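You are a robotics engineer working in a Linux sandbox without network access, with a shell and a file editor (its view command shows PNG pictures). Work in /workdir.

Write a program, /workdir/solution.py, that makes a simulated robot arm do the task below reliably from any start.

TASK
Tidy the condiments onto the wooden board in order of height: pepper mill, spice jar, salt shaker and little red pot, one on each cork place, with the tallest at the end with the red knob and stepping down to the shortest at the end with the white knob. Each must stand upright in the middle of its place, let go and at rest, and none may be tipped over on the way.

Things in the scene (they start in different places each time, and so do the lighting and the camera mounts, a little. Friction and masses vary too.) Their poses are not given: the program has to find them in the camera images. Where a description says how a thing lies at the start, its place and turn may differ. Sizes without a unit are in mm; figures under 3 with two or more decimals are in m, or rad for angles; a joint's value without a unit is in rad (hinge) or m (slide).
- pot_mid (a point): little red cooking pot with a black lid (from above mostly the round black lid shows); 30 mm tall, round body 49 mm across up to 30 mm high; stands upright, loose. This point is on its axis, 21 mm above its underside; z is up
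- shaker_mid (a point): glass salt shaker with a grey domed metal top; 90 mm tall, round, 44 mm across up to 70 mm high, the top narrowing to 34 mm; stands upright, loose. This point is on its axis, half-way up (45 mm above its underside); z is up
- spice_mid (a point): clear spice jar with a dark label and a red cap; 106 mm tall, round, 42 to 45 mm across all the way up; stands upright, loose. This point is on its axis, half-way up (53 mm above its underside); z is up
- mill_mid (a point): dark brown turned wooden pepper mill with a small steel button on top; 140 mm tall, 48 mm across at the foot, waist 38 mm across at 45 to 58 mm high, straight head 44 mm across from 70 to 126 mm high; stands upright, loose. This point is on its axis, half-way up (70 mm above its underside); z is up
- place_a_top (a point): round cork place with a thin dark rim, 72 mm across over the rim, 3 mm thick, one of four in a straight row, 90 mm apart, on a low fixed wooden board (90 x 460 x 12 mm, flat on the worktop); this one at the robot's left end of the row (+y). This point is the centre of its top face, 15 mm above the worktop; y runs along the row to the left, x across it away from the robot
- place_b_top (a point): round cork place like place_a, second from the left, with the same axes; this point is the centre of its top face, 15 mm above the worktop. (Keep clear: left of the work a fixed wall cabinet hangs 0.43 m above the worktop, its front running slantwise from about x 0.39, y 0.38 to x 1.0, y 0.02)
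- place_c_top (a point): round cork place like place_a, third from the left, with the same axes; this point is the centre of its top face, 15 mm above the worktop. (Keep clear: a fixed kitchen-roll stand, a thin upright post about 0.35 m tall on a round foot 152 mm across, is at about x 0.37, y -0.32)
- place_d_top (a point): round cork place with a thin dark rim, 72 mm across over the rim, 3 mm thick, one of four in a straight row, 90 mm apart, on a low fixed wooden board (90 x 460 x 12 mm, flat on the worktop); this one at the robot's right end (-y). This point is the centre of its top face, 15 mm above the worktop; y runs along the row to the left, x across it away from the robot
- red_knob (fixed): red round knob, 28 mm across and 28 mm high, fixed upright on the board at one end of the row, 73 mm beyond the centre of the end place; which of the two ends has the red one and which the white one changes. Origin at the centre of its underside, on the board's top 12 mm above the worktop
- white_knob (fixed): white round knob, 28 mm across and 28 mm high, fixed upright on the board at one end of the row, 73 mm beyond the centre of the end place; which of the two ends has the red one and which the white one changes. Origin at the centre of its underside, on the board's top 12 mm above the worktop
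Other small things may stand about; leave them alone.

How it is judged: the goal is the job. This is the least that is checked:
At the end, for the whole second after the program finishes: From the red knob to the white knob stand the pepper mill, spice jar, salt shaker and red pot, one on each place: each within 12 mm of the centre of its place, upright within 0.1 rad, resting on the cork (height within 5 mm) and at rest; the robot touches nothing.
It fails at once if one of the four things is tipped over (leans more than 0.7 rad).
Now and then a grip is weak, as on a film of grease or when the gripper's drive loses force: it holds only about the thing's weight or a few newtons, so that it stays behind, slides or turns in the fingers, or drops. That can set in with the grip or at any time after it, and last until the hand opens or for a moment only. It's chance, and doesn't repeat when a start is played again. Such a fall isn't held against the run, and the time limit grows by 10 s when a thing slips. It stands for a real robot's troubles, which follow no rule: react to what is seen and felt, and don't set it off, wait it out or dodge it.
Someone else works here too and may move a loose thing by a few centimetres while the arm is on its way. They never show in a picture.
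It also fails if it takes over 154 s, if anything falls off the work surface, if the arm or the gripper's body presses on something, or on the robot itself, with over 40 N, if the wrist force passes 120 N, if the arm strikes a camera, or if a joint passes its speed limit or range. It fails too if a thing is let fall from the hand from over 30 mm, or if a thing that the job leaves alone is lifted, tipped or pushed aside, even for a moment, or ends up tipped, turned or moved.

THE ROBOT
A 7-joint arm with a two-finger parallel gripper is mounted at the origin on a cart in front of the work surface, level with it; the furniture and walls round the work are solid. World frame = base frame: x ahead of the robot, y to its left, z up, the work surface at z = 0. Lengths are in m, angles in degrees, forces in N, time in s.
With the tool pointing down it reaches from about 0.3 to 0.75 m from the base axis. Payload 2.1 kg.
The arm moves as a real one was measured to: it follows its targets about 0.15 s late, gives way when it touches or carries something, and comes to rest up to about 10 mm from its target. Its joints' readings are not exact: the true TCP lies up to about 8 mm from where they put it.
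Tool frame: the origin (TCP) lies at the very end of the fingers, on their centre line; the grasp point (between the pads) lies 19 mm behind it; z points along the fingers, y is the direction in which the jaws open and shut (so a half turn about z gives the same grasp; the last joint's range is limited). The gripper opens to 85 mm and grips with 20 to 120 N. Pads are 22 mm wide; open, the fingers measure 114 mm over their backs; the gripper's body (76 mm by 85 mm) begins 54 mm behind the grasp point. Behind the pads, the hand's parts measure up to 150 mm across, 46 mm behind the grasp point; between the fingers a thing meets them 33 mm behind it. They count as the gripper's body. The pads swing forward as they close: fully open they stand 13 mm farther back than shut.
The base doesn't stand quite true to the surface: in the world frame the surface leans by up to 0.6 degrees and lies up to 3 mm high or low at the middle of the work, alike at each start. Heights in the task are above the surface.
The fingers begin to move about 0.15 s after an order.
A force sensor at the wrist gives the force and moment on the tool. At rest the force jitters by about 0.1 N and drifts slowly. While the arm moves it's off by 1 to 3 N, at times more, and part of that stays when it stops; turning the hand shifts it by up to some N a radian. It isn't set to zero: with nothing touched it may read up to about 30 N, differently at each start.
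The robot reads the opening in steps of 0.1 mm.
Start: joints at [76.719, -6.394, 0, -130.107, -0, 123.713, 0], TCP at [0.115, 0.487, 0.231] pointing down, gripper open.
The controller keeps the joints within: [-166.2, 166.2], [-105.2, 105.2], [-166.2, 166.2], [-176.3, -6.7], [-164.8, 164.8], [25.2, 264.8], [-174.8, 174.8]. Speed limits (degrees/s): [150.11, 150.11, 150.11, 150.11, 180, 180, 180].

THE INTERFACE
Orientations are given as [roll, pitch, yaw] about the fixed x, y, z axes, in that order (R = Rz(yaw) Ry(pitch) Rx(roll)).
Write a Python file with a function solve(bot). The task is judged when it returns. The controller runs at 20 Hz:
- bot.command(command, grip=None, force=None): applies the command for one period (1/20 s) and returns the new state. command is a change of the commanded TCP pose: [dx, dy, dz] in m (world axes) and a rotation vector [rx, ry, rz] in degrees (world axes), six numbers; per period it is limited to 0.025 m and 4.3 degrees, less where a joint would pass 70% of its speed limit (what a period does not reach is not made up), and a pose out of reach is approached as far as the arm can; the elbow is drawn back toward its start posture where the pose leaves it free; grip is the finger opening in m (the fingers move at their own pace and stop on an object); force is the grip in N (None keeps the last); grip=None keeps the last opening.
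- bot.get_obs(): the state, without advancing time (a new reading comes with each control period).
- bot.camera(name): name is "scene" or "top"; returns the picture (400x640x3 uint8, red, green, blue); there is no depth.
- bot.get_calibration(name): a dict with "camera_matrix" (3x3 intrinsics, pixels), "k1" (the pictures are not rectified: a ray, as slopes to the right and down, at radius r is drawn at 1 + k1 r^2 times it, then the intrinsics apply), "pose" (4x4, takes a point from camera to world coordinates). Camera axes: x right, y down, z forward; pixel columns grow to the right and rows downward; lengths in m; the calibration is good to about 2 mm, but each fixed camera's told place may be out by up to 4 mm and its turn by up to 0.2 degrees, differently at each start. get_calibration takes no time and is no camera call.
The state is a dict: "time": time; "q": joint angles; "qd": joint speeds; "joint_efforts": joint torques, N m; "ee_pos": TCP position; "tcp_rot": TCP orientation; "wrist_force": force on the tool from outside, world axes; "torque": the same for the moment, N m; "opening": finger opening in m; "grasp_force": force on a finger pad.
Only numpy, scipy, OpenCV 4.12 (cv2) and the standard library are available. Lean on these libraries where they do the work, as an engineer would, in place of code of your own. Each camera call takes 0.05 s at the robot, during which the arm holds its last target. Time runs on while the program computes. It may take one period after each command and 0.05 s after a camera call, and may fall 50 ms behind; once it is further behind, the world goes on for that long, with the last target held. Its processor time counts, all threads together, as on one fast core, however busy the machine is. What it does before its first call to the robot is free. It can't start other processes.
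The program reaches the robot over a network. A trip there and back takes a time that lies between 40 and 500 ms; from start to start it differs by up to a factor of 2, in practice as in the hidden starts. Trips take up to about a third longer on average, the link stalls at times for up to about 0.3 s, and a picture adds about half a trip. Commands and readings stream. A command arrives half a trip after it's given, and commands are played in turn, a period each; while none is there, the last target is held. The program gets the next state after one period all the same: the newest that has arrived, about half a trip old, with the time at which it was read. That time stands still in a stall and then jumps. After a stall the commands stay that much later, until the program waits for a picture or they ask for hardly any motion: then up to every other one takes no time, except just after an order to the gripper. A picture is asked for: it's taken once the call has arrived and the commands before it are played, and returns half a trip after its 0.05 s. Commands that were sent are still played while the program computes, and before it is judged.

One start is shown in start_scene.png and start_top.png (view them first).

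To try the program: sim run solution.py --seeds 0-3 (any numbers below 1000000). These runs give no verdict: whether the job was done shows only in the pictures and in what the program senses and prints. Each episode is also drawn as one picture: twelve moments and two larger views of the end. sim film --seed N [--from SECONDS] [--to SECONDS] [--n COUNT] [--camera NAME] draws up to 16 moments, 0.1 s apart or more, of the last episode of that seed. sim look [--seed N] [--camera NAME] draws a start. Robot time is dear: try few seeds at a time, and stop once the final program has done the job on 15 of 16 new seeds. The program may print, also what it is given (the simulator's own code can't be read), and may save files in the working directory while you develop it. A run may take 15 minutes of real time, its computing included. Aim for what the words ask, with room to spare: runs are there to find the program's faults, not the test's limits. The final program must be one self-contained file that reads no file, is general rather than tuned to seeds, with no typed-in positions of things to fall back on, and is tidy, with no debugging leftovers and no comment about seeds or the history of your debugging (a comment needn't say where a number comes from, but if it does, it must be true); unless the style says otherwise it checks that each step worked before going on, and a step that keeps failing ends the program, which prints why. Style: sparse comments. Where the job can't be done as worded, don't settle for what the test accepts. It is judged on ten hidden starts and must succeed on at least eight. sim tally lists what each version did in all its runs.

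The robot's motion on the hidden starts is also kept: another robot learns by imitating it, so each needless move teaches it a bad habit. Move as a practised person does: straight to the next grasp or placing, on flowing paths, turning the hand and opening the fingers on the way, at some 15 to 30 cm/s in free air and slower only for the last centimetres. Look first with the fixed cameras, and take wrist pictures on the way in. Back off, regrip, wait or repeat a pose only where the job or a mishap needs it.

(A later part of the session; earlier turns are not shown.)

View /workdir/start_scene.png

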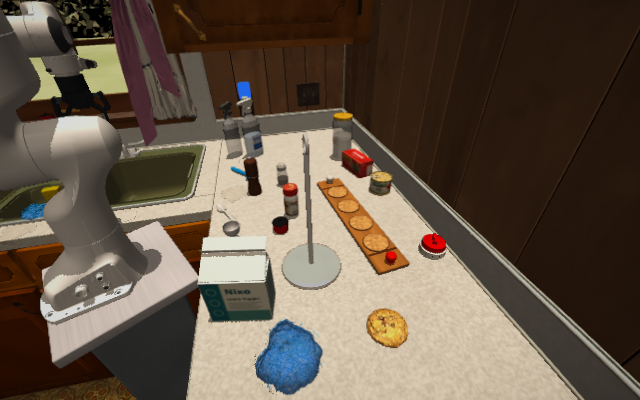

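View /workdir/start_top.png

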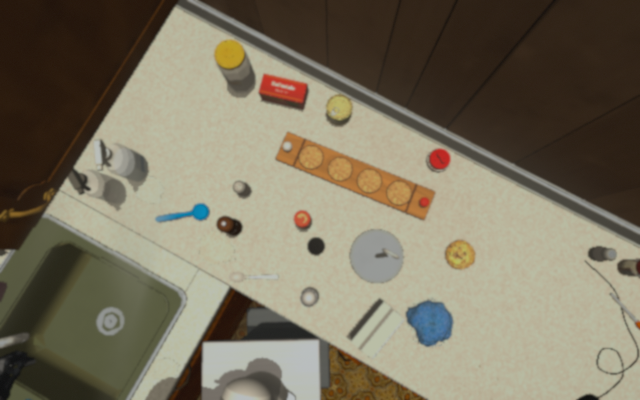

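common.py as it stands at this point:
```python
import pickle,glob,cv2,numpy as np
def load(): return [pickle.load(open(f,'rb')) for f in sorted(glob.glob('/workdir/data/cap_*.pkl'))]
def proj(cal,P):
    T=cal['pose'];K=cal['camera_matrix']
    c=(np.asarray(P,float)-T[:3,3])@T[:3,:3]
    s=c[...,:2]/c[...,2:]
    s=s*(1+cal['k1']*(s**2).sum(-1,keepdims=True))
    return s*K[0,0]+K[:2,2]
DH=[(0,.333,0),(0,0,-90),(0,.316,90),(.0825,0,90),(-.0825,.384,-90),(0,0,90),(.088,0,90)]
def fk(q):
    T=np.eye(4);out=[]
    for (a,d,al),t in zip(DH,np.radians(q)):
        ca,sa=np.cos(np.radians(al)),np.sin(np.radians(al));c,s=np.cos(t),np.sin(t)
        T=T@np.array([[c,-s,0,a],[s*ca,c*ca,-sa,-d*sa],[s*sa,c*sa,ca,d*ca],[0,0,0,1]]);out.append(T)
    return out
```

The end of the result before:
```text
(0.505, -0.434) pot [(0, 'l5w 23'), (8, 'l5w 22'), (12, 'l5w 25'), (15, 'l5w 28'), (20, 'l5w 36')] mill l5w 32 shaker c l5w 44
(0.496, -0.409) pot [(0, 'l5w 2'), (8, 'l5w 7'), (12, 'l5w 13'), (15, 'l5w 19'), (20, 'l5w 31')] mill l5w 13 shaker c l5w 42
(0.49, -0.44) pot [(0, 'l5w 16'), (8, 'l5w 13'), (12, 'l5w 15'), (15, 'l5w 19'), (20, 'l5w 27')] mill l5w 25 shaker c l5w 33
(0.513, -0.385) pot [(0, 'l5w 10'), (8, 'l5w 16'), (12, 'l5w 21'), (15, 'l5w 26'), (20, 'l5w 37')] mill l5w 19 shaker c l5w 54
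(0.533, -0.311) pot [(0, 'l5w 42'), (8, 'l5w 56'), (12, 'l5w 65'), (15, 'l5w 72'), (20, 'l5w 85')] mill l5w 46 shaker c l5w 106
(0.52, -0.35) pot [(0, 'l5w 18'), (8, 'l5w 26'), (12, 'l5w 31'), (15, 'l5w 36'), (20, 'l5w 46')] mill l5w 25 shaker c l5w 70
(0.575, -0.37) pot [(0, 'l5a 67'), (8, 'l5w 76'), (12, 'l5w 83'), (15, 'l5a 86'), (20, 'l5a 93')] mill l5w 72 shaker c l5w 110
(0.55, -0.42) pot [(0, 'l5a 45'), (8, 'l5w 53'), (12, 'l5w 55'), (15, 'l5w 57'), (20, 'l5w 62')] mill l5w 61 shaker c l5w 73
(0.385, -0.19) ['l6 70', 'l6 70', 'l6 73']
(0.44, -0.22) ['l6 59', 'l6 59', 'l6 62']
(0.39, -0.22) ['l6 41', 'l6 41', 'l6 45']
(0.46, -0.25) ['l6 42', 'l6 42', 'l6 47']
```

```bash
cd /workdir; sed -i '/^for x,y,yaw/,$d' clr.py; cat >> clr.py <<'E'
for x,y,yaw in((.505,-.434,-.55),(.496,-.409,-.59),(.49,-.44,-.6),(.513,-.385,-.4),(.49,-.38,-.5),(.52,-.35,-.25)):
  for z in(.025,.115):
    s=''
    for dy in(0,-30,-50,-70):
      for l in(10,18):
        R=Rot.from_euler('z',yaw+np.radians(90+dy))*Rot.from_euler('y',l,degrees=True)*Rot.from_euler('x',np.pi)
        q=ik([x,y,z],R.as_matrix(),0);s+=' | %d,%d %s'%(dy,l,clear(q))
    print((x,y,z),s,q.round())
E
python3 clr.py
```

```text
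(0.505, -0.434, 0.025)  | 0,10 l5w 23 | 0,18 l5w 32 | -30,10 l5w 47 | -30,18 l5a 46 | -50,10 l5a 44 | -50,18 l5a 35 | -70,10 l5a 40 | -70,18 l5a 24 [-38.  51.   0. -74.  -8. 109. -22.]
(0.505, -0.434, 0.115)  | 0,10 l5w 33 | 0,18 l5w 40 | -30,10 l5w 57 | -30,18 l5w 81 | -50,10 l5w 70 | -50,18 l5a 98 | -70,10 l5w 79 | -70,18 l5a 86 [-38.  44.   0. -73.  -8. 100. -24.]
(0.496, -0.409, 0.025)  | 0,10 l5w 9 | 0,18 l5w 25 | -30,10 l5w 31 | -30,18 l5a 60 | -50,10 l5w 42 | -50,18 l5a 48 | -70,10 l5w 49 | -70,18 l5a 37 [-37.  46.   0. -82.  -7. 112. -19.]
(0.496, -0.409, 0.115)  | 0,10 l5w 22 | 0,18 l5w 35 | -30,10 l5w 44 | -30,18 l5w 71 | -50,10 l5w 55 | -50,18 l5w 88 | -70,10 l5w 62 | -70,18 l5w 99 [-37.  39.   0. -81.  -7. 103. -20.]
(0.49, -0.44, 0.025)  | 0,10 l5w 14 | 0,18 l5w 23 | -30,10 l5w 38 | -30,18 l5a 46 | -50,10 beam 44 | -50,18 l5a 34 | -70,10 beam 42 | -70,18 l5a 24 [-39.  49.   0. -77.  -8. 109. -21.]
(0.49, -0.44, 0.115)  | 0,10 l5w 25 | 0,18 l5w 31 | -30,10 l5w 50 | -30,18 l5w 72 | -50,10 l5w 63 | -50,18 l5w 93 | -70,10 l5w 72 | -70,18 l5a 89 [-39.  42.   0. -75.  -8. 101. -22.]
(0.513, -0.385, 0.025)  | 0,10 l5w 16 | 0,18 l5w 31 | -30,10 l5w 37 | -30,18 l5w 66 | -50,10 l5w 48 | -50,18 l5a 64 | -70,10 l5w 54 | -70,18 l5a 52 [-33.  45.   0. -84. -10. 114. -25.]
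(0.513, -0.385, 0.115)  | 0,10 l5w 29 | 0,18 l5w 41 | -30,10 l5w 50 | -30,18 l5w 76 | -50,10 l5w 60 | -50,18 l5w 93 | -70,10 l5w 67 | -70,18 l5w 103 [-33.  38.   0. -83.  -9. 105. -27.]
(0.49, -0.38, 0.025)  | 0,10 l5w -1 | 0,18 l5w 18 | -30,10 l5w 18 | -30,18 l5w 49 | -50,10 l5w 27 | -50,18 l5w 63 | -70,10 l5w 32 | -70,18 l5a 56 [-35.  42.   0. -90.  -9. 116. -21.]
(0.49, -0.38, 0.115)  | 0,10 l5w 15 | 0,18 l5w 31 | -30,10 l5w 33 | -30,18 l5w 61 | -50,10 l5w 42 | -50,18 l5w 75 | -70,10 l5w 47 | -70,18 l5w 83 [-35.  34.   0. -89.  -8. 107. -23.]
(0.52, -0.35, 0.025)  | 0,10 l5w 26 | 0,18 l5w 40 | -30,10 l5w 44 | -30,18 l5w 72 | -50,10 l5w 52 | -50,18 l5w 87 | -70,10 l5w 57 | -70,18 l5a 76 [-30.  42.   0. -91. -12. 117. -29.]
(0.52, -0.35, 0.115)  | 0,10 l5w 38 | 0,18 l5w 52 | -30,10 l5w 56 | -30,18 l5w 82 | -50,10 l5w 65 | -50,18 l5w 97 | -70,10 l5w 70 | -70,18 l5w 105 [-30.  34.   0. -89. -11. 108. -31.]
```

```bash
cd /workdir; cat > solution.py <<'E'
"""Stand four condiments on the board in order of height, tallest at the red knob."""
from collections import deque, namedtuple

import cv2
import numpy as np
from scipy import ndimage
from scipy.spatial.transform import Rotation

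cv2.setNumThreads(1)

DT = 0.05
UP = np.array([0.0, 0.0, 1.0])
FLAT = np.array([1.0, 1.0, 0.0])
OPEN, GRIP_FORCE = 0.085, 40.0
BOARD_Z, CORK_Z = 0.012, 0.015
POST, POST_HEIGHT = np.array([0.37, -0.32, 0.0]), 0.35
CABINET_CORNER = np.array([0.39, 0.38])

# Colour relative to the worktop's, its spread through shading, and its noise.
COLOURS = {
    "dark wood": ((0.25, 0.15, 0.10), 0.25, 0.025),
    "wood": ((0.45, 0.28, 0.18), 0.25, 0.025),
    "steel": ((0.70, 0.68, 0.72), 0.25, 0.04),
    "label": ((0.48, 0.43, 0.38), 0.27, 0.04),
    "glass": ((0.68, 0.68, 0.68), 0.17, 0.025),
    "cap side": ((0.48, 0.09, 0.06), 0.20, 0.04),
    "cap": ((0.90, 0.42, 0.30), 0.22, 0.07),
    "filling": ((0.38, 0.35, 0.35), 0.18, 0.02),
    "metal": ((0.52, 0.51, 0.51), 0.20, 0.02),
    "dome": ((0.80, 0.79, 0.81), 0.17, 0.02),
    "enamel": ((0.47, 0.07, 0.07), 0.20, 0.03),
    "lid": ((0.15, 0.14, 0.14), 0.30, 0.02),
}

# hold: TCP height over the foot; width: opening when held;
# bands: (bottom, top, bottom radius, top radius in mm, colour), drawn in turn.
Thing = namedtuple("Thing", "name height radius hold width bands")
THINGS = (
    Thing("pepper mill", 0.140, 0.024, 0.101, 0.043,
          ((0, 20, 24, 24, "dark wood"), (20, 48, 23, 19, "dark wood"),
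           (48, 70, 19, 21, "dark wood"), (70, 126, 22, 22, "dark wood"),
           (126, 134, 21, 14, "wood"), (135, 140, 6, 5, "steel"))),
    Thing("spice jar", 0.106, 0.0225, 0.068, 0.044,
          ((0, 68, 22, 22, "label"), (68, 86, 21, 21, "glass"),
           (86, 106, 22.5, 22.5, "cap side"), (106, 106, 22, 22, "cap"))),
    Thing("salt shaker", 0.090, 0.022, 0.052, 0.035,
          ((0, 42, 21, 21, "glass"), (2, 28, 19, 19, "filling"), (52, 64, 19, 17, "glass"),
           (66, 78, 17, 17, "metal"), (79, 88, 16, 8, "dome"))),
    Thing("red pot", 0.030, 0.0245, 0.011, 0.046,
          ((0, 29, 22, 24, "enamel"), (30, 30, 24, 24, "lid"))),
)


class Failure(Exception):
    """A step that cannot be made to work."""


def unit(v):
    return v / np.linalg.norm(v, axis=-1, keepdims=True)


def apart(a, b):
    return np.linalg.norm((a - b)[..., :2], axis=-1)


def circle(count):
    a = np.linspace(0, 2 * np.pi, count, endpoint=False)
    return np.c_[np.cos(a), np.sin(a), 0 * a]


def grid(xs, ys, z):
    x, y = np.meshgrid(xs, ys, indexing="ij")
    return np.dstack([x, y, np.full_like(x, z)])


# ---------------------------------------------------------------- seeing

def sample(image, pixels, how=cv2.INTER_LINEAR):
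    at = np.asarray(pixels, np.float32)
    out = cv2.remap(image, at.reshape(-1, at.shape[-2], 2), None, how,
                    borderMode=cv2.BORDER_REPLICATE)
    return out.reshape(at.shape[:-1] + image.shape[2:])


def likelihood(pixels, colour, shading, noise):
    """Heavy-tailed density of a surface's colour under shading and haze."""
    c = np.array(colour)
    cov = shading ** 2 * np.outer(c, c) + 0.1 ** 2 * np.outer(1 - c, 1 - c) + noise ** 2 * np.eye(3)
    whiten = np.linalg.inv(np.linalg.cholesky(cov))
    d = cv2.transform(pixels, np.c_[whiten, -whiten @ c])
    return (1 + cv2.transform(d * d, np.ones((1, 3))) / 6) ** -4.5 * np.float32(np.linalg.det(whiten) / 15)


class Camera:
    def __init__(self, calibration):
        self.matrix, self.k1 = calibration["camera_matrix"], calibration["k1"]
        self.rot, self.pos = calibration["pose"][:3, :3], calibration["pose"][:3, 3].copy()

    def project(self, points):
        c = (points - self.pos) @ self.rot
        slope = c[..., :2] / c[..., 2:]
        slope = slope * (1 + self.k1 * (slope ** 2).sum(-1, keepdims=True))
        return slope * np.diag(self.matrix)[:2] + self.matrix[:2, 2]

    def outlines(self, thing, foot):
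        ring = circle(24)
        return [(self.project(foot + np.vstack([ring * r0 + UP * z0, ring * r1 + UP * z1]) / 1000), colour)
                for z0, z1, r0, r1, colour in thing.bands]

    def sprite(self, thing, foot):
        """The corner pixel of the thing's picture and each colour's cover of it."""
        outlines = self.outlines(thing, foot)
        points = np.vstack([o for o, _ in outlines])
        corner = np.floor(points.min(0)).astype(int) - 1
        size = np.ceil(points.max(0)).astype(int) + 2 - corner
        colours = list(dict.fromkeys(c for _, c in outlines))
        fine = np.zeros(size[::-1] * 4, np.uint8)
        for outline, colour in outlines:
            hull = cv2.convexHull(np.int32(((outline - corner) * 4 + 1.5) * 16))
            cv2.fillConvexPoly(fine, hull, colours.index(colour) + 1, shift=4)
        return corner, {c: cv2.resize(np.float32(fine == i + 1), tuple(size), interpolation=cv2.INTER_AREA)
                        for i, c in enumerate(colours)}


class View:
    """One picture, in colours relative to the worktop's."""

    def __init__(self, camera, picture):
        self.camera = camera
        area = camera.project(grid(np.arange(0.36, 0.72, 0.004), np.arange(-0.42, 0.24, 0.004), 0.0))
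        pixels = np.float32(sample(picture, area)).reshape(-1, 3)
        light = pixels.sum(1)
        low, high = np.percentile(light, [60, 90])
        white = np.median(pixels[(light >= low) & (light <= high)], axis=0)
        self.image = np.float32(picture) / white
        counts = np.zeros((40, 40, 40), np.float32)
        np.add.at(counts, self.bins(pixels / white), 1 / len(pixels))
        self.common = ndimage.gaussian_filter(counts, 0.8) / (0.035 * 0.025 ** 2) + 0.3
        self.free = np.ones(picture.shape[:2], np.uint8)

    @staticmethod
    def bins(pixels):
        r, g, b = np.moveaxis(pixels, -1, 0)
        return tuple(np.clip(v, 0, 39).astype(int)
                     for v in (g / 0.035, (r - g) / 0.025 + 10.5, (g - b) / 0.025 + 20.5))

    def hide(self, rods):
        """Leave out the pixels covered by rods: (one end, other end, radius)."""
        for a, b, radius in rods:
            ends = np.array([a, b])
            depth = ((ends - self.camera.pos) @ self.camera.rot[:, 2]).mean()
            u, v = np.int32(self.camera.project(ends) * 16)
            width = int(2 * radius * self.camera.matrix[0, 0] / max(depth, 0.1) + 0.5)
            cv2.line(self.free, tuple(u), tuple(v), 0, max(width, 1), shift=4)

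    def unhidden(self, others):
        free = self.free.copy()
        for thing, foot in others.items():
            for outline, _ in self.camera.outlines(thing, foot):
                cv2.fillConvexPoly(free, cv2.convexHull(np.int32(outline * 16)), 0, shift=4)
        return free

    def score(self, thing, foot, spots, free):
        """Log evidence for the thing at each spot near foot, its area in view, and its whole area."""
        corner, covers = self.camera.sprite(thing, foot)
        shift = self.camera.project(spots) - self.camera.project(foot)
        first = np.floor(shift.reshape(-1, 2).min(0)).astype(int) - 2
        last = np.ceil(shift.reshape(-1, 2).max(0)).astype(int) + 3
        whole = sum(covers.values())
        size = last - first + whole.shape[::-1]
        window = tuple(size), tuple(corner + first + (size - 1) / 2)
        pixels = cv2.getRectSubPix(self.image, *window)
        shown = np.float32(cv2.getRectSubPix(free, *window))
        common = self.common[self.bins(pixels)]
        evidence = sum(cv2.matchTemplate(shown * np.log(likelihood(pixels, *COLOURS[c]) / common + 0.1),
                                         cover, cv2.TM_CCORR) for c, cover in covers.items())
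        seen = cv2.matchTemplate(shown, whole, cv2.TM_CCORR)
        return np.array([sample(evidence, shift - first, cv2.INTER_CUBIC), sample(seen, shift - first),
                         np.full(shift.shape[:-1], whole.sum())])


# quality: mean evidence a pixel; share: the part of the thing that is in view.
Match = namedtuple("Match", "foot evidence quality share")


def match(views, thing, guesses, reach, others):
    """The best place for the thing's foot within reach of any of the guesses."""
    free = [view.unhidden({t: p for t, p in others.items() if t is not thing}) for view in views]

    def best(centre, half, step):
        offsets = np.arange(-half, half + step / 2, step)
        spots = grid(centre[0] + offsets, centre[1] + offsets, centre[2])
        evidence, seen, whole = sum(v.score(thing, centre, spots, f) for v, f in zip(views, free))
        i = np.unravel_index(evidence.argmax(), evidence.shape)
        return Match(spots[i], evidence[i], evidence[i] / max(seen[i], 1), seen[i] / whole[i])

    if reach <= 0.02:
        return max((best(g, reach, 0.0005) for g in guesses), key=lambda m: m.evidence)
    rough = max((best(g, reach, 0.003) for g in guesses), key=lambda m: m.evidence)
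    return best(rough.foot, 0.006, 0.0005)


def sure(found):
    return found.quality > 0.5 and found.share > 0.25


def row(pose, offsets=(0.135, 0.045, -0.045, -0.135)):
    """Points along the board at cork height, from its left end to its right."""
    x, y, yaw = pose
    return np.array([x, y, CORK_Z]) + np.outer(offsets, [-np.sin(yaw), np.cos(yaw), 0])


def find_board(view):
    spots = grid(np.arange(0.3, 0.85, 0.003), np.arange(-0.65, 0.3, 0.003), BOARD_Z)
    red, _, blue = np.moveaxis(sample(view.image, view.camera.project(spots)), -1, 0)
    wood = ndimage.binary_fill_holes((blue < 0.7 * red) & (red > 0.55))
    blobs, count = ndimage.label(ndimage.binary_opening(wood, np.ones((3, 3))))
    for blob in range(1, count + 1):
        box = cv2.boxPoints(cv2.minAreaRect(np.float32(spots[blobs == blob][:, :2])))
        short, long = sorted([box[1] - box[0], box[2] - box[1]], key=np.linalg.norm)
        if abs(np.linalg.norm(long) - 0.46) < 0.04 and 0.07 < np.linalg.norm(short) < 0.16:
            long = long * np.sign(long[1])
            return np.r_[box.mean(0), np.arctan2(-long[0], long[1])]
    raise Failure("the board is not to be seen")


def fit_board(view, pose):
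    """Refine the board's pose on the dark rims of the cork places."""
    grey = np.log(view.image[..., :2].sum(-1) + 0.05)
    ring = circle(48)
    for step, count in ((0.003, 6), (0.0015, 2), (0.0005, 3)):
        shifts = np.arange(-count, count + 1) * step
        poses = pose + np.array([(x, y, a) for x in shifts for y in shifts for a in np.arange(-2, 3) * 4 * step])
        centres = np.array([row(p) for p in poses])[:, :, None]
        inside, rim, outside = (
            sample(grey, view.camera.project(centres + ring * r - UP * drop).reshape(len(poses), -1, 2),
                   cv2.INTER_CUBIC) for r, drop in ((0.030, 0), (0.0352, 0.001), (0.041, 0.003)))
        contrast = np.clip(inside + outside - 2 * rim, -0.5, 0.5).mean(1)
        pose = poses[contrast.argmax()]
    if contrast.max() < 0.08:
        raise Failure("the cork places are not to be seen")
    return pose


def find_post(view):
    """The post as this camera sees it: a dark upright line."""
    across = unit(np.cross(POST - view.camera.pos, UP))
    feet = POST + np.outer(np.arange(-0.015, 0.015, 0.0005), across)
    lines = feet[:, None] + np.outer(np.linspace(0.02, 0.25, 60), UP)
    grey = view.image.mean(-1)
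    left, middle, right = (sample(grey, view.camera.project(lines + across * d)) for d in (-0.008, 0, 0.008))
    darkness = ndimage.uniform_filter1d((left + right - 2 * middle).mean(1), 9)
    return feet[darkness.argmax()]


# ---------------------------------------------------------------- planning

def attitude(yaw, lean=0.0):
    """The hand pointing down, leaning about the line of its jaws."""
    return Rotation.from_euler("xyz", [np.pi, lean, yaw])


def hand_parts(opening):
    """The hand as upright cylinders: underside in the tool frame, and radius."""
    swing = 0.013 * (opening / OPEN) ** 2
    fingers = [(0, side * (opening / 2 + out), -back - swing, radius) for side in (-1, 1)
               for out, back, radius in ((0.005, 0.0, 0.014), (0.013, 0.04, 0.02))]
    return np.array(fingers + [(0, 0, -0.07, 0.043), (0, 0, -0.13, 0.045)])


def arm_rods(pos, rot):
    """Wrist and forearm for one TCP pose or many, with the elbow up."""
    axis = rot.apply(UP)
    top = pos - 0.28 * axis
    reach = np.linalg.norm(top[..., :2], axis=-1, keepdims=True)
    pitch = np.radians(np.interp(reach, [0.4, 0.67, 0.75], [60, 36, 25]))
    forearm = unit(top * FLAT) * np.cos(pitch) - UP * np.sin(pitch)
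    left = unit(np.cross(forearm, axis))
    wrist = top - 0.088 * np.cross(axis, left)
    return [(pos - 0.09 * axis, pos - 0.17 * axis, 0.045), (pos - 0.2 * axis, top - 0.04 * axis, 0.055),
            (top, wrist, 0.055), (wrist, wrist + 0.08 * left, 0.055),
            (wrist + 0.09 * left, wrist + 0.06 * left - 0.2 * forearm, 0.04),
            (wrist - 0.21 * forearm, wrist - 0.38 * forearm, 0.06)]


def post_gap(pos, rot):
    jaws, axis = rot.apply([0, 0.055, 0]), rot.apply(UP)
    rods = arm_rods(pos, rot) + [(pos - 0.06 * axis - jaws, pos - 0.06 * axis + jaws, 0.025)]
    gaps = []
    for a, b, radius in rods:
        points = np.linspace(a, b, 6)
        gaps.append(np.hypot(apart(points, POST), np.maximum(points[..., 2] - POST_HEIGHT, 0)).min() - radius)
    return min(gaps) - 0.008


def gaps(pos, rot, parts, obstacles):
    """For each pose, hand part and obstacle (x, y, height, radius): the gap sideways,
    and the TCP height at which the part passes just over."""
    offsets = np.einsum("nij,pj->npi", rot.as_matrix().reshape(-1, 3, 3), parts[:, :3])[:, :, None]
    sideways = apart(pos.reshape(-1, 1, 1, 3) + offsets, obstacles[:, :3]) - parts[:, 3:] - obstacles[:, 3]
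    return sideways, obstacles[:, 2] - offsets[..., 2]


def ease(distance, speed, ramp=9):
    """Progress from 0 to 1, a value each period, at a steady speed between soft ends."""
    steady = np.ones(max(1, int(np.ceil(abs(distance) / speed / DT))))
    progress = np.cumsum(np.convolve(steady, np.hanning(ramp + 2)[1:-1]))
    return progress / progress[-1]


def delayed(progress, delay, count):
    return np.interp(np.arange(count) - delay, np.arange(len(progress)), progress, left=0)


def route(start, rot0, end, rot1, parts, obstacles, clear, loaded):
    """A flowing path that rises to `clear` before leaving, passes round or over the
    obstacles, and arrives from above. Loads are kept low."""
    turn = (rot1 * rot0.inv()).as_rotvec()
    side = np.cross(UP, end - start) / max(apart(end, start), 0.15)
    s = np.linspace(0, 1, 41)

    def along(progress, bow):
        p = progress[:, None]
        return (start + (end - start) * p + side * bow * 4 * p * (1 - p),
                Rotation.from_rotvec(turn * p) * rot0)

    def wait(level, height, floor, across):
        """Periods by which the move across must follow the one between level and height."""
        rise = level + (height - level) * ease(height - level, 0.22, 7)
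        due = np.minimum(np.interp(across, s, floor), height - 0.002)
        return max(0, (np.searchsorted(rise, due) - np.arange(len(across))).max())

    options = []
    for bow in (0, 0.03, -0.03, 0.06, -0.06, 0.1, -0.1, 0.14, -0.14):
        pos, rot = along(s, bow)
        length = apart(pos[1:], pos[:-1]).sum()
        sideways, over = gaps(pos, rot, parts, obstacles)
        ends = np.where(sideways[[0, -1]] > 0.008, sideways[[0, -1]] - 0.002, 1).min(0)
        floor = np.where(sideways < np.minimum(0.03, ends), over + 0.02, 0).max((1, 2))
        floor[1:3] = np.maximum(floor[1:3], clear)
        floor[[0, -1]] = 0
        height = max(floor.max() + 0.003, start[2], end[2] + 0.02)
        across = ease(max(length, 0.25 * np.linalg.norm(turn)), 0.27)
        up, down = ease(height - start[2], 0.22, 7), ease(height - end[2], 0.22, 7)
        lead = wait(start[2], height, floor, across)
        trail = max(3, wait(end[2], height, floor[::-1], across))
        count = max(lead + len(across) + trail, len(up) + len(down) - 4)
        pos, rot = along(delayed(across, lead, count), bow)
        pos[:, 2] = (start[2] + (height - start[2]) * delayed(up, 0, count)
                     - (height - end[2]) * delayed(down, count - len(down), count))
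        reach = np.linalg.norm(pos[:, :2], axis=1)
        risk = (max(0, 0.04 - post_gap(pos, rot)) + max(0, 0.17 - apart(pos[:, :2], CABINET_CORNER).min())
                + max(0, reach.max() - max(0.69, reach[0], reach[-1])) + max(0, 0.36 - reach.min()))
        options.append((count * DT + abs(bow) + 100 * risk + (6 * height if loaded else 0), pos, rot))
    return min(options, key=lambda option: option[0])[1:]


# ---------------------------------------------------------------- moving

class Arm:
    def __init__(self, bot):
        self.bot, self.state = bot, bot.get_obs()
        self.pos, self.rot = self.pose()
        self.sent = self.pos.copy()
        self.sinking, self.trim = 0.0, np.zeros(3)
        self.recent = deque([self.pos], maxlen=8)

    def pose(self):
        return np.array(self.state["ee_pos"]), Rotation.from_euler("xyz", self.state["tcp_rot"], degrees=True)

    def step(self, pos, rot, grip=None, precise=False):
        # Joint friction draws the hand inward as it sinks and outward as it rises.
        self.sinking = np.clip(self.sinking + (self.pos[2] - pos[2]) / 0.012, -1, 1)
        if precise:
            self.trim = np.clip(self.trim + 0.07 * FLAT * (self.recent[0] - self.state["ee_pos"]), -0.01, 0.01)
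        elif apart(pos, self.pos) > 0.003:
            self.trim *= 0.85
        target = pos + self.trim + 0.0055 * self.sinking * unit(pos * FLAT)
        change = np.r_[target - self.sent, (rot * self.rot.inv()).as_rotvec(degrees=True)]
        self.state = self.bot.command(change, grip=grip, force=GRIP_FORCE)
        self.pos, self.rot, self.sent = pos, rot, target
        self.recent.append(pos)

    def follow(self, path, rots=None, stop=lambda: False, precise=False):
        """True if the path was followed to its end."""
        for i, pos in enumerate(path):
            self.step(pos, self.rot if rots is None else rots[i], precise=precise)
            if stop():
                return False
        return True

    def stay(self, seconds, until=lambda: False, precise=False):
        """True if the condition came about in time."""
        return not self.follow([self.pos] * round(seconds / DT), stop=until, precise=precise)

    def sink(self, goal, speed):
        """A path down to the goal that lines up over it first."""
        down = ease(self.pos[2] - goal[2], speed, 7)
        across = delayed(ease(0, 1, 5), 0, len(down))
        return self.pos + np.c_[across, across, down] * (goal - self.pos)

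    def pushed(self, limit):
        """A test for an upward force beyond the present one."""
        rest = self.state["wrist_force"][2]
        return lambda: self.state["wrist_force"][2] - rest > limit

    def release(self):
        """Stop pressing and open the fingers."""
        held = self.state["opening"]
        self.step(np.r_[self.pos[:2], max(self.pos[2], self.state["ee_pos"][2] - 0.002)], self.rot, grip=OPEN)
        if not self.stay(2, lambda: self.state["opening"] > min(held + 0.006, OPEN - 0.003)):
            raise Failure("the fingers do not open")

    def rods(self):
        pos, rot = self.pose()
        half = self.state["opening"] / 2
        rods = [(a, b, radius + 0.015) for a, b, radius in arm_rods(pos, rot)]
        for side in (-1, 1):
            tip, knuckle, palm = pos + rot.apply([(0, side * (half + 0.007), -0.014),
                                                  (0, side * (half + 0.015), -0.07), (0, 0, -0.09)])
            rods += [(tip, knuckle, 0.012), (knuckle, palm, 0.02)]
        return rods


# ---------------------------------------------------------------- the job

class Job:
    def __init__(self, bot):
        self.bot, self.arm = bot, Arm(bot)
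        self.cameras = {name: Camera(bot.get_calibration(name)) for name in ("top", "scene")}
        self.posts, self.feet = [POST], {}
        self.clear = 0.0
        self.survey()

    def look(self, *names):
        views = []
        for name in names:
            view = View(self.cameras[name], self.bot.camera(name))
            self.arm.state = self.bot.get_obs()
            view.hide(self.arm.rods() + [(self.post, self.post + UP * POST_HEIGHT, 0.006)])
            views.append(view)
        return views

    def survey(self):
        top, scene = views = [View(camera, self.bot.camera(name)) for name, camera in self.cameras.items()]
        board = fit_board(top, find_board(top))
        # Shift the cameras so that they agree on the board.
        discord = (fit_board(scene, board) - board) / 2
        top.camera.pos[:2] += discord[:2]
        scene.camera.pos[:2] -= discord[:2]
        self.board = board + discord
        self.post = find_post(scene)
        self.knobs = row(self.board, (0.208, -0.208)) + UP * 0.02
        left, right = sample(top.image, top.camera.project(self.knobs[:, None] + circle(8) * 0.004))[..., 1].mean(1)
        if abs(left - right) < 0.2:
            raise Failure("the knobs cannot be told apart")
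        self.places = dict(zip(THINGS, row(self.board)[::1 if left < right else -1]))

        for view in views:
            view.hide([(self.post, self.post + UP * POST_HEIGHT, 0.006)])
        tiles = grid(np.arange(0.37, 0.7, 0.1), np.arange(-0.25, 0.2, 0.1), 0.0).reshape(-1, 3)
        mill, spice, shaker, pot = THINGS
        for thing in (mill, spice, pot, shaker):
            self.feet[thing] = match(views, thing, tiles, 0.051, self.feet).foot
        for thing in THINGS:
            found = match(views, thing, [self.feet[thing]], 0.01, self.feet)
            if not sure(found):
                raise Failure(f"the {thing.name} is not to be seen")
            self.feet[thing] = found.foot

        spots = grid(np.arange(0.25, 0.8, 0.01), np.arange(-0.5, 0.3, 0.01), BOARD_Z)
        pixels = top.camera.project(spots)
        cover = cv2.erode(top.unhidden(self.feet), np.ones((5, 5), np.uint8))
        coloured = (np.ptp(sample(top.image, pixels), axis=-1) > 0.25) & (sample(cover, pixels) > 0)
        self.clutter = np.c_[spots[coloured] + UP * 0.012, np.full(coloured.sum(), 0.005)]

    def obstacles(self, without=None):
        things = [(*(foot + UP * t.height), t.radius) for t, foot in self.feet.items() if t is not without]
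        return np.array(things + [(*(knob + UP * 0.005), 0.014) for knob in self.knobs])

    def room(self, thing, foot, rot):
        """The open hand's least gap to its neighbours when at the thing."""
        pos = foot + UP * thing.hold
        sideways, over = gaps(pos, rot, hand_parts(OPEN), np.vstack([self.obstacles(thing), self.clutter]))
        return np.maximum(sideways, pos[2] - over).min()

    def attitudes(self, thing):
        """How to hold the hand at the grasp and at the place: jaws across the row, upright
        unless the wrist must lean away from the post, turned to miss the neighbours."""
        place, foot = self.places[thing], self.feet[thing]
        options = [(self.board[2] + np.radians(90 - twist), np.radians(lean))
                   for twist, lean in ((0, 0), (20, 8), (35, 15))]
        yaw, lean = max(options, key=lambda o: min(0.042, post_gap(place + UP * thing.hold, attitude(*o))))

        def merit(turn):
            rot = attitude(yaw + turn, lean)
            return (min(0.02, self.room(thing, foot, rot)) + min(0.04, post_gap(foot + UP * thing.hold, rot))
                    - 0.004 * abs(turn))

        bearing = np.arctan2(foot[1], foot[0])
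        turn = max((t for t in np.radians(np.arange(-90, 91, 15)) if abs(yaw + t - bearing) < 2.6), key=merit)
        return attitude(yaw + turn, lean), attitude(yaw, lean)

    def travel(self, goal, rot):
        arm = self.arm
        arm.follow(*route(arm.pos, arm.rot, goal, rot, hand_parts(OPEN), self.obstacles(), self.clear, False))
        self.clear = 0.0

    def stand_back(self):
        """Withdraw to where both cameras see the work."""
        self.travel(np.array([0.33, 0.2, 0.22]), attitude(np.pi / 2))

    def refind(self, thing):
        self.stand_back()
        views = self.look("top", "scene")
        tiles = grid(np.arange(0.37, 0.75, 0.1), np.arange(-0.45, 0.2, 0.1), 0.0).reshape(-1, 3)
        found = match(views, thing, tiles, 0.051, self.feet)
        if not sure(found):
            raise Failure(f"the {thing.name} is not to be seen standing")
        self.feet[thing] = match(views, thing, [self.grounded(found.foot)], 0.02, self.feet).foot

    def grounded(self, foot):
        on_board = apart(row(self.board, np.linspace(-0.19, 0.19, 39)), foot).min() < 0.045
        return np.r_[foot[:2], CORK_Z if on_board else 0.0]

    def update(self, views, thing):
        """Follow a thing that was moved. False if it is not seen."""
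        near = match(views, thing, [self.feet[thing]], 0.007, self.feet)
        far = match(views, thing, [self.feet[thing]], 0.075, self.feet)
        print("  update", thing.name, [(np.round((m.foot - self.feet[thing]) * 1000), round(m.evidence), round(m.quality, 2), round(m.share, 2)) for m in (near, far)])
        if sure(far) and far.evidence > near.evidence + 0.1 * abs(near.evidence) + 15:
            self.feet[thing] = far.foot
            return True
        return sure(near)

    def approach(self, thing):
        """Come over the thing, making sure at the last moment that it is still there."""
        for _ in range(4):
            foot = self.feet[thing]
            self.travel(foot + UP * (thing.height + 0.015), self.attitudes(thing)[0])
            views = self.look("scene")
            if not self.update(views, thing):
                self.refind(thing)
                continue
            for other in THINGS:
                if other is not thing and self.feet[other][2] == 0 and apart(self.feet[other], foot) < 0.2:
                    self.update(views, other)
            if self.feet[thing] is foot:
                return
            print(f"the {thing.name} was moved")
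        raise Failure(f"cannot come over the {thing.name}")

    def holding(self, thing):
        state = self.arm.state
        return abs(state["opening"] - thing.width) < 0.007 and state["grasp_force"] > 0.3 * GRIP_FORCE

    def grasp(self, thing):
        """Close on the thing. Its foot in the tool frame, or None."""
        arm, foot = self.arm, self.feet[thing]
        self.clear = foot[2] + thing.height + 0.005
        if arm.follow(arm.sink(foot + UP * thing.hold, 0.11), stop=arm.pushed(9), precise=True):
            arm.step(arm.pos, arm.rot, grip=0.0, precise=True)
            arm.stay(0.25, precise=True)
            arm.stay(1.2, lambda: arm.state["grasp_force"] > 0.6 * GRIP_FORCE)
            arm.stay(DT)
            if self.holding(thing):
                pos, rot = arm.pose()
                return rot.inv().apply(foot - pos) * [1, 0, 1]
        print(f"no good grip on the {thing.name}", arm.state)
        arm.release()
        return None

    def deliver(self, thing, held):
        """Carry the thing to its place and set it down. False if it slips away."""
        arm, place = self.arm, self.places[thing]
        rot = self.attitudes(thing)[1]
        parts = np.vstack([hand_parts(thing.width), np.r_[held, thing.radius]])
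        goal = place - rot.apply(held)
        path = route(arm.pos, arm.rot, goal + UP * 0.016, rot, parts, self.obstacles(thing), self.clear, True)
        if not arm.follow(*path, stop=lambda: not self.holding(thing)) or arm.stay(0.15, lambda: not self.holding(thing)):
            print(f"the {thing.name} slipped", arm.state)
            self.clear = max(arm.pos[2], thing.height + CORK_Z + 0.005)
            arm.release()
            return False

        views = self.look("scene")
        pos, seen_rot = arm.pose()
        expected = pos + seen_rot.apply(held)
        found = match(views, thing, [expected], 0.02, self.feet)
        if sure(found):
            # Along the line of sight an offset may as well be one of height.
            sight = unit((expected - views[0].camera.pos) * FLAT)
            offset = found.foot - expected
            depth = offset @ sight
            goal = goal - (offset - depth * sight) - np.clip(0.5 * depth, -0.003, 0.003) * sight
        print("  inhand", thing.name, np.round((found.foot - expected) * 1000, 1), found[1:])
        goal = goal + FLAT * (rot.apply(held) - seen_rot.apply(held))

        touched = arm.pushed(3)
        if arm.follow(arm.sink(goal - UP * 0.014, 0.035), stop=touched, precise=True):
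            arm.stay(0.5, touched)
        pos, seen_rot = arm.pose()
        print("  touch", touched(), np.round((pos - goal) * 1000, 1), arm.state["opening"])
        arm.release()
        self.feet[thing] = place
        self.clear = place[2] + thing.height + 0.005
        return True

    def put(self, thing):
        for _ in range(4):
            self.approach(thing)
            held = self.grasp(thing)
            if held is not None:
                if self.deliver(thing, held):
                    return
                self.refind(thing)
        raise Failure(f"the {thing.name} cannot be brought to its place")

    def misplaced(self):
        self.stand_back()
        views = self.look("top")
        wrong = []
        for thing, place in self.places.items():
            found = match(views, thing, [place], 0.06, self.feet)
            print("  final", thing.name, np.round((found.foot - place) * 1000, 1), found[1:])
            if not sure(found):
                self.refind(thing)
            else:
                self.feet[thing] = found.foot
            if apart(self.feet[thing], place) > 0.009:
                wrong.append(thing)
        return wrong

    def run(self):
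        todo = THINGS
        for _ in range(3):
            for thing in todo:
                self.put(thing)
            todo = self.misplaced()
            if not todo:
                return
        raise Failure("still off its place: " + ", ".join(thing.name for thing in todo))


def solve(bot):
    try:
        Job(bot).run()
        print("all four stand on their places")
    except Failure as failure:
        print("stopped:", failure)
E
cat > dev.py <<'E'
# development wrapper: runs solution.py and records what the robot gave it
import pickle,time,numpy as np
ns={'__name__':'sol'}
exec(compile(open('/workdir/solution.py').read(),'solution.py','exec'),ns)
class Rec:
    def __init__(s,b): s.b=b;s.L={'log':[],'pics':[],'cal':{n:b.get_calibration(n) for n in('top','scene')}}
    def command(s,c,grip=None,force=None):
        o=s.b.command(c,grip=grip,force=force);s.L['log'].append((np.array(c),grip,o));return o
    def get_obs(s): return s.b.get_obs()
    def get_calibration(s,n): return s.b.get_calibration(n)
    def camera(s,n):
        im=s.b.camera(n);s.L['pics'].append((n,im,s.b.get_obs(),len(s.L['log'])));return im
def solve(bot):
    r=Rec(bot)
    try: ns['solve'](r)
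    finally:
        f='/workdir/data/run_%d.pkl'%time.time_ns();pickle.dump(r.L,open(f,'wb'));print(f)
E
cat > t3.py <<'E'
from common import *; import solution as S, time
np.set_printoptions(precision=1,suppress=True,linewidth=200)
class B:
    def __init__(s,d): s.d=d
    def get_obs(s): return s.d['obs']
    def get_calibration(s,n): return s.d[n+'_cal']
    def camera(s,n): return s.d[n]
if __name__=='__main__':
  for i,d in enumerate(load()):
    t=time.time();j=S.Job(B(d));t=time.time()-t
    V=j.look('top','scene');print(i,'%.2fs'%t,j.board*1e3,'post',j.post*1e3,len(j.clutter))
    for th in S.THINGS:
        m=S.match(V,th,[j.feet[th]],.01,j.feet);a=[S.match([v],th,[m.foot],.015,j.feet) for v in V]
        tiles=[p for p in S.grid(np.arange(0.37, 0.7, 0.04), np.arange(-0.25, 0.2, 0.04), 0.0).reshape(-1, 3) if S.apart(p,m.foot)>.065]
        w=S.match(V,th,tiles,.021,j.feet)
        print('   %-12s'%th.name,m.foot[:2]*1e3,'ev %d q %.2f second %d'%(m.evidence,m.quality,w.evidence),'top q %.2f scene q %.2f share %.2f'%(a[0].quality,a[1].quality,a[1].share),(a[1].foot-a[0].foot)[:2]*1e3)
E
python3 t3.py > o.txt; grep post o.txt; grep -v post o.txt | sort -s -k1,2
```

```text
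0 0.68s [ 591.  -248.7 -433.8] post [ 371.2 -320.9    0. ] 449
1 0.58s [ 571.2 -297.4 -591. ] post [ 373.9 -323.1    0. ] 442
   pepper mill  [463.  24.] ev 1098 q 1.21 second -234 top q 1.66 scene q 0.87 share 0.98 [0. 0.]
   pepper mill  [494. -18.] ev 932 q 1.08 second -235 top q 1.61 scene q 0.71 share 1.00 [2.5 0.5]
   red pot      [ 488.5 -168.5] ev 863 q 2.43 second -1 top q 2.51 scene q 2.37 share 0.50 [2.5 0.5]
   red pot      [ 394. -187.] ev 1222 q 2.47 second -2 top q 2.71 scene q 2.40 share 1.00 [2.5 3. ]
   salt shaker  [585.  53.] ev 944 q 1.86 second 21 top q 2.18 scene q 1.55 share 1.00 [ 0.5 -1. ]
   salt shaker  [606.5  31.5] ev 729 q 1.51 second 47 top q 1.56 scene q 1.53 share 1.00 [2. 5.]
   spice jar    [ 431. -118.] ev 911 q 1.12 second -14 top q 1.35 scene q 1.05 share 0.98 [-2. -2.]
   spice jar    [434.5  58. ] ev 983 q 1.29 second -9 top q 1.44 scene q 1.18 share 1.00 [1.5 1. ]
Traceback (most recent call last):
  File "/workdir/t3.py", line 10, in <module>
    t=time.time();j=S.Job(B(d));t=time.time()-t
                    ~~~~~^^^^^^
  File "/workdir/solution.py", line 433, in __init__
    self.survey()
    ~~~~~~~~~~~^^
  File "/workdir/solution.py", line 468, in survey
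    raise Failure(f"the {thing.name} is not to be seen")
solution.Failure: the pepper mill is not to be seen
```

```bash
cd /workdir; python3 - <<'E'
s=open('solution.py').read()
a=s.index('        area = camera.project(grid(np.arange(0.36');b=s.index('    @staticmethod\n    def bins')
s=s[:a]+'''        self.work = camera.project(grid(np.arange(0.36, 0.72, 0.004), np.arange(-0.42, 0.24, 0.004), 0.0))
        pixels = np.float32(sample(picture, self.work)).reshape(-1, 3)
        light = pixels.sum(1)
        low, high = np.percentile(light, [60, 90])
        self.image = np.float32(picture) / np.median(pixels[(light >= low) & (light <= high)], axis=0)
        self.free = np.ones(picture.shape[:2], np.uint8)

'''+s[b:]
s=s.replace('''    def hide(self, rods):''','''    def backdrop(self, things):
        """The density of colours around the things: worktop, shadows, board."""
        pixels = sample(self.image, self.work)[sample(self.unhidden(things), self.work) > 0]
        counts = np.bincount(np.ravel_multi_index(self.bins(pixels), (40,) * 3), minlength=40 ** 3)
        density = np.float32(counts / (len(pixels) * 0.035 * 0.025 ** 2)).reshape((40,) * 3)
        return ndimage.gaussian_filter(density, 0.8, truncate=3) + 1

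    def hide(self, rods):''')
s=s.replace("def score(self, thing, foot, spots, free):","def score(self, thing, foot, spots, free, backdrop):").replace("common = self.common[","common = backdrop[")
s=s.replace('''    free = [view.unhidden({t: p for t, p in others.items() if t is not thing}) for view in views]
''','''    rest = {t: foot for t, foot in others.items() if t is not thing}
    settings = [(v.unhidden(rest), v.backdrop({**rest, thing: guesses[0]})) for v in views]
''').replace("sum(v.score(thing, centre, spots, f) for v, f in zip(views, free))","sum(v.score(thing, centre, spots, *s) for v, s in zip(views, settings))")
open('solution.py','w').write(s)
E
python3 t3.py > o.txt; grep post o.txt; grep -v post o.txt | sort -s -k1,2
```

```text
0 0.71s [ 591.  -248.7 -433.8] post [ 371.2 -320.9    0. ] 449
1 0.50s [ 571.2 -297.4 -591. ] post [ 373.9 -323.1    0. ] 442
2 0.63s [ 618.6 -213.1 -410.3] post [ 374.7 -323.7    0. ] 455
3 0.59s [ 581.4 -217.1 -339.4] post [ 374.3 -323.4    0. ] 447
4 0.56s [ 580.3 -299.3 -497.6] post [ 371.6 -321.3    0. ] 458
5 0.63s [ 614.1 -271.8 -406.9] post [ 374.7 -323.8    0. ] 445
6 0.66s [ 625.6 -246.2 -376.2] post [ 373.8 -323.2    0. ] 452
7 0.64s [ 613.3 -210.3 -370.3] post [ 373.8 -323.2    0. ] 442
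8 0.53s [ 567.9 -260.8 -399.9] post [ 373.4 -323.     0. ] 460
9 0.55s [ 599.5 -263.  -448.8] post [ 374.9 -324.3    0. ] 504
10 0.76s [ 644.2 -220.1 -294.6] post [ 373.4 -322.9    0. ] 450
11 0.54s [ 598.6 -252.6 -389.5] post [ 364.  -314.7    0. ] 447
12 0.59s [ 579.3 -187.3 -348. ] post [ 374.7 -323.7    0. ] 447
13 0.55s [ 597.7 -189.3 -315.2] post [ 373.1 -322.5    0. ] 445
14 0.62s [ 575.1 -218.4 -244.5] post [ 373.5 -322.8    0. ] 454
15 0.62s [ 592.3 -260.6 -580.9] post [ 372.6 -322.3    0. ] 442
16 0.63s [ 577.9 -318.7 -545.1] post [ 372.3 -321.9    0. ] 514
17 0.52s [ 602.  -247.  -479.5] post [ 373.9 -323.1    0. ] 454
18 0.58s [ 642.7 -184.1 -277.7] post [ 374.3 -323.5    0. ] 454
19 0.57s [ 593.4 -280.6 -531.7] post [ 372.8 -322.1    0. ] 452
   pepper mill  [463.  25.] ev 3409 q 3.74 second -229 top q 2.94 scene q 4.35 share 0.98 [ 0.5 -1. ]
   pepper mill  [494. -18.] ev 3243 q 3.74 second -230 top q 2.74 scene q 4.43 share 1.00 [2.5 1.5]
   pepper mill  [ 479. -129.] ev 2498 q 3.08 second -275 top q 2.76 scene q 3.27 share 0.84 [0.5 1.5]
   pepper mill  [ 395.5 -185.5] ev 2724 q 3.88 second -82 top q 2.67 scene q 4.64 share 0.63 [ 1.  -2.5]
   pepper mill  [587.   14.5] ev 2973 q 3.51 second -155 top q 3.35 scene q 3.78 share 0.96 [-0.5  4. ]
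   pepper mill  [ 473.5 -128.5] ev 2655 q 2.88 second -255 top q 1.07 scene q 3.83 share 1.00 [1.  0.5]
   pepper mill  [596.5 -13.5] ev 3197 q 3.80 second -237 top q 3.20 scene q 4.30 share 0.97 [-0.5  0. ]
   pepper mill  [550.5 -56. ] ev 2843 q 3.25 second -272 top q 2.98 scene q 3.45 share 1.00 [2. 2.]
   pepper mill  [434.5 -52.5] ev 2876 q 3.19 second -239 top q 2.61 scene q 3.53 share 1.00 [-2.5 -1.5]
   pepper mill  [614.   54.5] ev 1911 q 2.29 second -269 top q 1.30 scene q 3.29 share 1.00 [2.5 5.5]
   pepper mill  [ 383.5 -176.5] ev 3190 q 3.77 second -224 top q 2.71 scene q 4.28 share 0.76 [-2.  -0.5]
   pepper mill  [ 459.5 -186. ] ev 2144 q 3.27 second -257 top q 2.60 scene q 3.91 share 0.53 [-1.5 -1. ]
   pepper mill  [413.5 121.5] ev 1666 q 1.81 second -68 top q 2.76 scene q 1.03 share 1.00 [0. 0.]
   pepper mill  [547.5 -17.5] ev 2777 q 3.15 second -257 top q 1.47 scene q 4.44 share 1.00 [0.5 2. ]
   pepper mill  [ 432.  -102.5] ev 2752 q 3.03 second -242 top q 2.85 scene q 3.17 share 0.90 [-1. -2.]
   pepper mill  [553.5 -14. ] ev 2448 q 2.78 second -261 top q 1.05 scene q 4.22 share 1.00 [3.  2.5]
   pepper mill  [422.  107.5] ev 2848 q 3.07 second -252 top q 1.20 scene q 4.69 share 1.00 [-1.5  0.5]
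   pepper mill  [473.  -25.5] ev 3181 q 3.76 second -228 top q 3.09 scene q 4.28 share 0.97 [ 1.5 -1. ]
   pepper mill  [538.5 -26.5] ev 2962 q 3.44 second -251 top q 2.97 scene q 3.79 share 1.00 [0.  0.5]
   pepper mill  [472.5  59.5] ev 1469 q 2.23 second -143 top q 0.96 scene q 4.25 share 0.54 [ 0.5 -3.5]
   red pot      [ 488.5 -168.5] ev 1567 q 4.41 second -2 top q 4.86 scene q 3.64 share 0.50 [2.5 0.5]
   red pot      [ 393.5 -187.5] ev 2304 q 4.66 second -2 top q 5.10 scene q 4.44 share 1.00 [2.5 3. ]
   red pot      [602.5   6. ] ev 1263 q 4.34 second 0 top q 4.51 scene q 3.94 share 0.29 [3. 8.]
   red pot      [457.  65.] ev 1860 q 4.47 second 0 top q 4.80 scene q 3.95 share 1.00 [0.5 1. ]
   red pot      [459.5  34.5] ev 1946 q 4.46 second 0 top q 5.03 scene q 3.80 share 1.00 [-1.   3.5]
   red pot      [516.5  41. ] ev 1356 q 3.37 second -1 top q 2.89 scene q 4.49 share 0.96 [2.5 5. ]
   red pot      [442.5 -69. ] ev 1563 q 4.76 second 0 top q 4.86 scene q 4.56 share 0.43 [-1.5 -0.5]
   red pot      [470.5 -61.5] ev 1228 q 4.96 second -2 top q 4.97 scene q 3.56 share 0.00 [ 8.5 14.5]
   red pot      [410. 107.] ev 1906 q 4.41 second -2 top q 4.72 scene q 3.96 share 1.00 [0. 2.]
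   red pot      [432.5 -53.5] ev 1287 q 2.90 second -1 top q 2.89 scene q 3.07 share 1.00 [1.5 4. ]
   red pot      [472.5 -58.5] ev 1240 q 4.84 second -3 top q 5.10 scene q 2.50 share 0.10 [1. 5.]
   red pot      [500.5 -33. ] ev 1680 q 4.54 second -2 top q 4.81 scene q 4.21 share 0.69 [3.  3.5]
   red pot      [540.5  33. ] ev 1147 q 2.85 second 0 top q 4.62 scene q 0.13 share 1.00 [0. 1.]
   red pot      [ 410. -136.] ev 1887 q 3.89 second 0 top q 3.30 scene q 4.52 share 1.00 [1. 2.]
   red pot      [469.5  73. ] ev 1665 q 3.88 second 2 top q 4.56 scene q 3.08 share 1.00 [1.  5.5]
   red pot      [422.5 -50. ] ev 1589 q 3.47 second -2 top q 2.78 scene q 4.52 share 1.00 [3.  3.5]
   red pot      [562.   13.5] ev 1306 q 3.20 second -3 top q 2.98 scene q 4.07 share 1.00 [4.  5.5]
   red pot      [426.5  88.5] ev 1829 q 4.43 second 0 top q 4.97 scene q 4.08 share 1.00 [5.  5.5]
   red pot      [ 466. -172.] ev 1879 q 4.33 second 1 top q 4.45 scene q 4.17 share 0.87 [2.  1.5]
   red pot      [ 436.  -176.5] ev 1886 q 4.00 second 1 top q 3.45 scene q 4.58 share 1.00 [2.  0.5]
   salt shaker  [585.5  53. ] ev 1419 q 2.80 second 24 top q 2.87 scene q 2.73 share 1.00 [ 0. -1.]
   salt shaker  [607.   31.5] ev 1166 q 2.41 second 47 top q 2.31 scene q 2.56 share 1.00 [2. 4.]
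   salt shaker  [427.5  98.5] ev 1593 q 2.99 second 132 top q 2.83 scene q 3.21 share 1.00 [0.5 4.5]
   salt shaker  [577.5  48. ] ev 1593 q 3.66 second 7 top q 3.68 scene q 3.65 share 0.79 [-0.5  0. ]
   salt shaker  [494. -59.] ev 1454 q 3.17 second 59 top q 2.39 scene q 3.91 share 0.77 [-1.5  0. ]
   salt shaker  [436. -20.] ev 1841 q 3.46 second 25 top q 2.82 scene q 3.96 share 0.97 [1.5 0.5]
   salt shaker  [ 419.5 -137. ] ev 1413 q 3.07 second 22 top q 1.95 scene q 4.03 share 0.69 [-3.  -3.5]
   salt shaker  [454.5  31. ] ev 2024 q 3.79 second 26 top q 3.71 scene q 3.89 share 1.00 [ 0.5 -1.5]
   salt shaker  [ 445.  -184.5] ev 1494 q 2.64 second 11 top q 1.09 scene q 3.57 share 1.00 [-3.   2.5]
   salt shaker  [ 464.  -210.5] ev 1125 q 2.92 second 22 top q 3.48 scene q 2.36 share 0.50 [-1.5 -1.5]
   salt shaker  [582. -28.] ev 1800 q 3.54 second 90 top q 3.33 scene q 3.80 share 1.00 [0.5 3. ]
   salt shaker  [408.5 124. ] ev 1394 q 2.56 second 307 top q 2.81 scene q 2.37 share 1.00 [ 1.5 -2. ]
   salt shaker  [ 495.5 -106. ] ev 1465 q 3.30 second 66 top q 3.40 scene q 3.33 share 0.73 [-2.  -2.5]
   salt shaker  [424.5   2.5] ev 2050 q 3.73 second 34 top q 3.07 scene q 4.20 share 1.00 [-1.  0.]
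   salt shaker  [ 427.  -178.5] ev 1219 q 2.16 second 168 top q 2.17 scene q 2.22 share 0.90 [-0.5  0.5]
   salt shaker  [428.  110.5] ev 1827 q 3.32 second 63 top q 2.70 scene q 4.04 share 1.00 [2.5 0.5]
   salt shaker  [ 453.5 -156.5] ev 1705 q 3.02 second 102 top q 2.80 scene q 3.16 share 1.00 [1.  1.5]
   salt shaker  [ 408.5 -161. ] ev 1866 q 3.41 second 30 top q 2.54 scene q 3.92 share 0.97 [ 1.5 -0.5]
   salt shaker  [429.   96.5] ev 1714 q 3.25 second 42 top q 3.04 scene q 3.44 share 1.00 [-0.5  0. ]
   salt shaker  [548. -42.] ev 1736 q 3.50 second 8 top q 3.34 scene q 3.72 share 0.98 [ 0. -2.]
   spice jar    [ 431.5 -118. ] ev 1583 q 1.95 second -15 top q 1.84 scene q 2.04 share 0.98 [-1.5 -2. ]
   spice jar    [435.   57.5] ev 1657 q 2.18 second -9 top q 2.14 scene q 2.23 share 1.00 [1.5 0.5]
   spice jar    [ 383.5 -174.5] ev 1691 q 1.98 second -7 top q 1.88 scene q 2.03 share 1.00 [-0.5 -0.5]
   spice jar    [ 463.5 -103.5] ev 879 q 1.95 second -11 top q 1.68 scene q 2.36 share 0.37 [ 1.  -1.5]
   spice jar    [ 391.5 -177.5] ev 1945 q 2.44 second -8 top q 1.67 scene q 2.81 share 0.92 [-1.  -1.5]
   spice jar    [440. 118.] ev 1622 q 2.09 second -4 top q 1.61 scene q 2.54 share 1.00 [2.  1.5]
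   spice jar    [432.5 106.5] ev 1828 q 2.33 second 0 top q 1.97 scene q 2.73 share 1.00 [-3.5 -0.5]
   spice jar    [ 410.  -148.5] ev 1328 q 2.13 second -2 top q 1.73 scene q 2.44 share 0.64 [ 1.5 -1. ]
   spice jar    [593.  46.] ev 1632 q 2.30 second -9 top q 2.08 scene q 2.53 share 1.00 [-1.   0.5]
   spice jar    [434.5  89.5] ev 1027 q 1.32 second -3 top q 1.08 scene q 1.58 share 1.00 [-0.5  3. ]
   spice jar    [449.  101.5] ev 1794 q 2.30 second -15 top q 2.13 scene q 2.48 share 1.00 [-1.   2.5]
   spice jar    [ 414.5 -103. ] ev 1301 q 1.75 second -9 top q 2.08 scene q 1.62 share 0.88 [ 0.5 -3. ]
   spice jar    [ 440.5 -220. ] ev 1129 q 2.12 second -5 top q 1.53 scene q 2.72 share 0.46 [-1.5 -3. ]
   spice jar    [416.5 104. ] ev 1782 q 2.22 second -10 top q 1.41 scene q 2.95 share 1.00 [-1.5 -0.5]
   spice jar    [513.5 -54.5] ev 1349 q 1.85 second -7 top q 1.86 scene q 1.87 share 0.90 [-1.  0.]
   spice jar    [ 397. -192.] ev 1872 q 2.15 second -8 top q 0.65 scene q 2.77 share 1.00 [ 0. -1.]
   spice jar    [452.5 -61.5] ev 1349 q 1.74 second -10 top q 1.27 scene q 2.03 share 1.00 [-1. -1.]
   spice jar    [585.5  54.5] ev 1621 q 2.32 second -3 top q 2.20 scene q 2.52 share 1.00 [3.  1.5]
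   spice jar    [445. -43.] ev 1746 q 2.26 second -3 top q 1.76 scene q 2.58 share 1.00 [-0.5 -1. ]
   spice jar    [442. -22.] ev 901 q 1.65 second -9 top q 1.10 scene q 2.37 share 0.53 [2. 1.]
```

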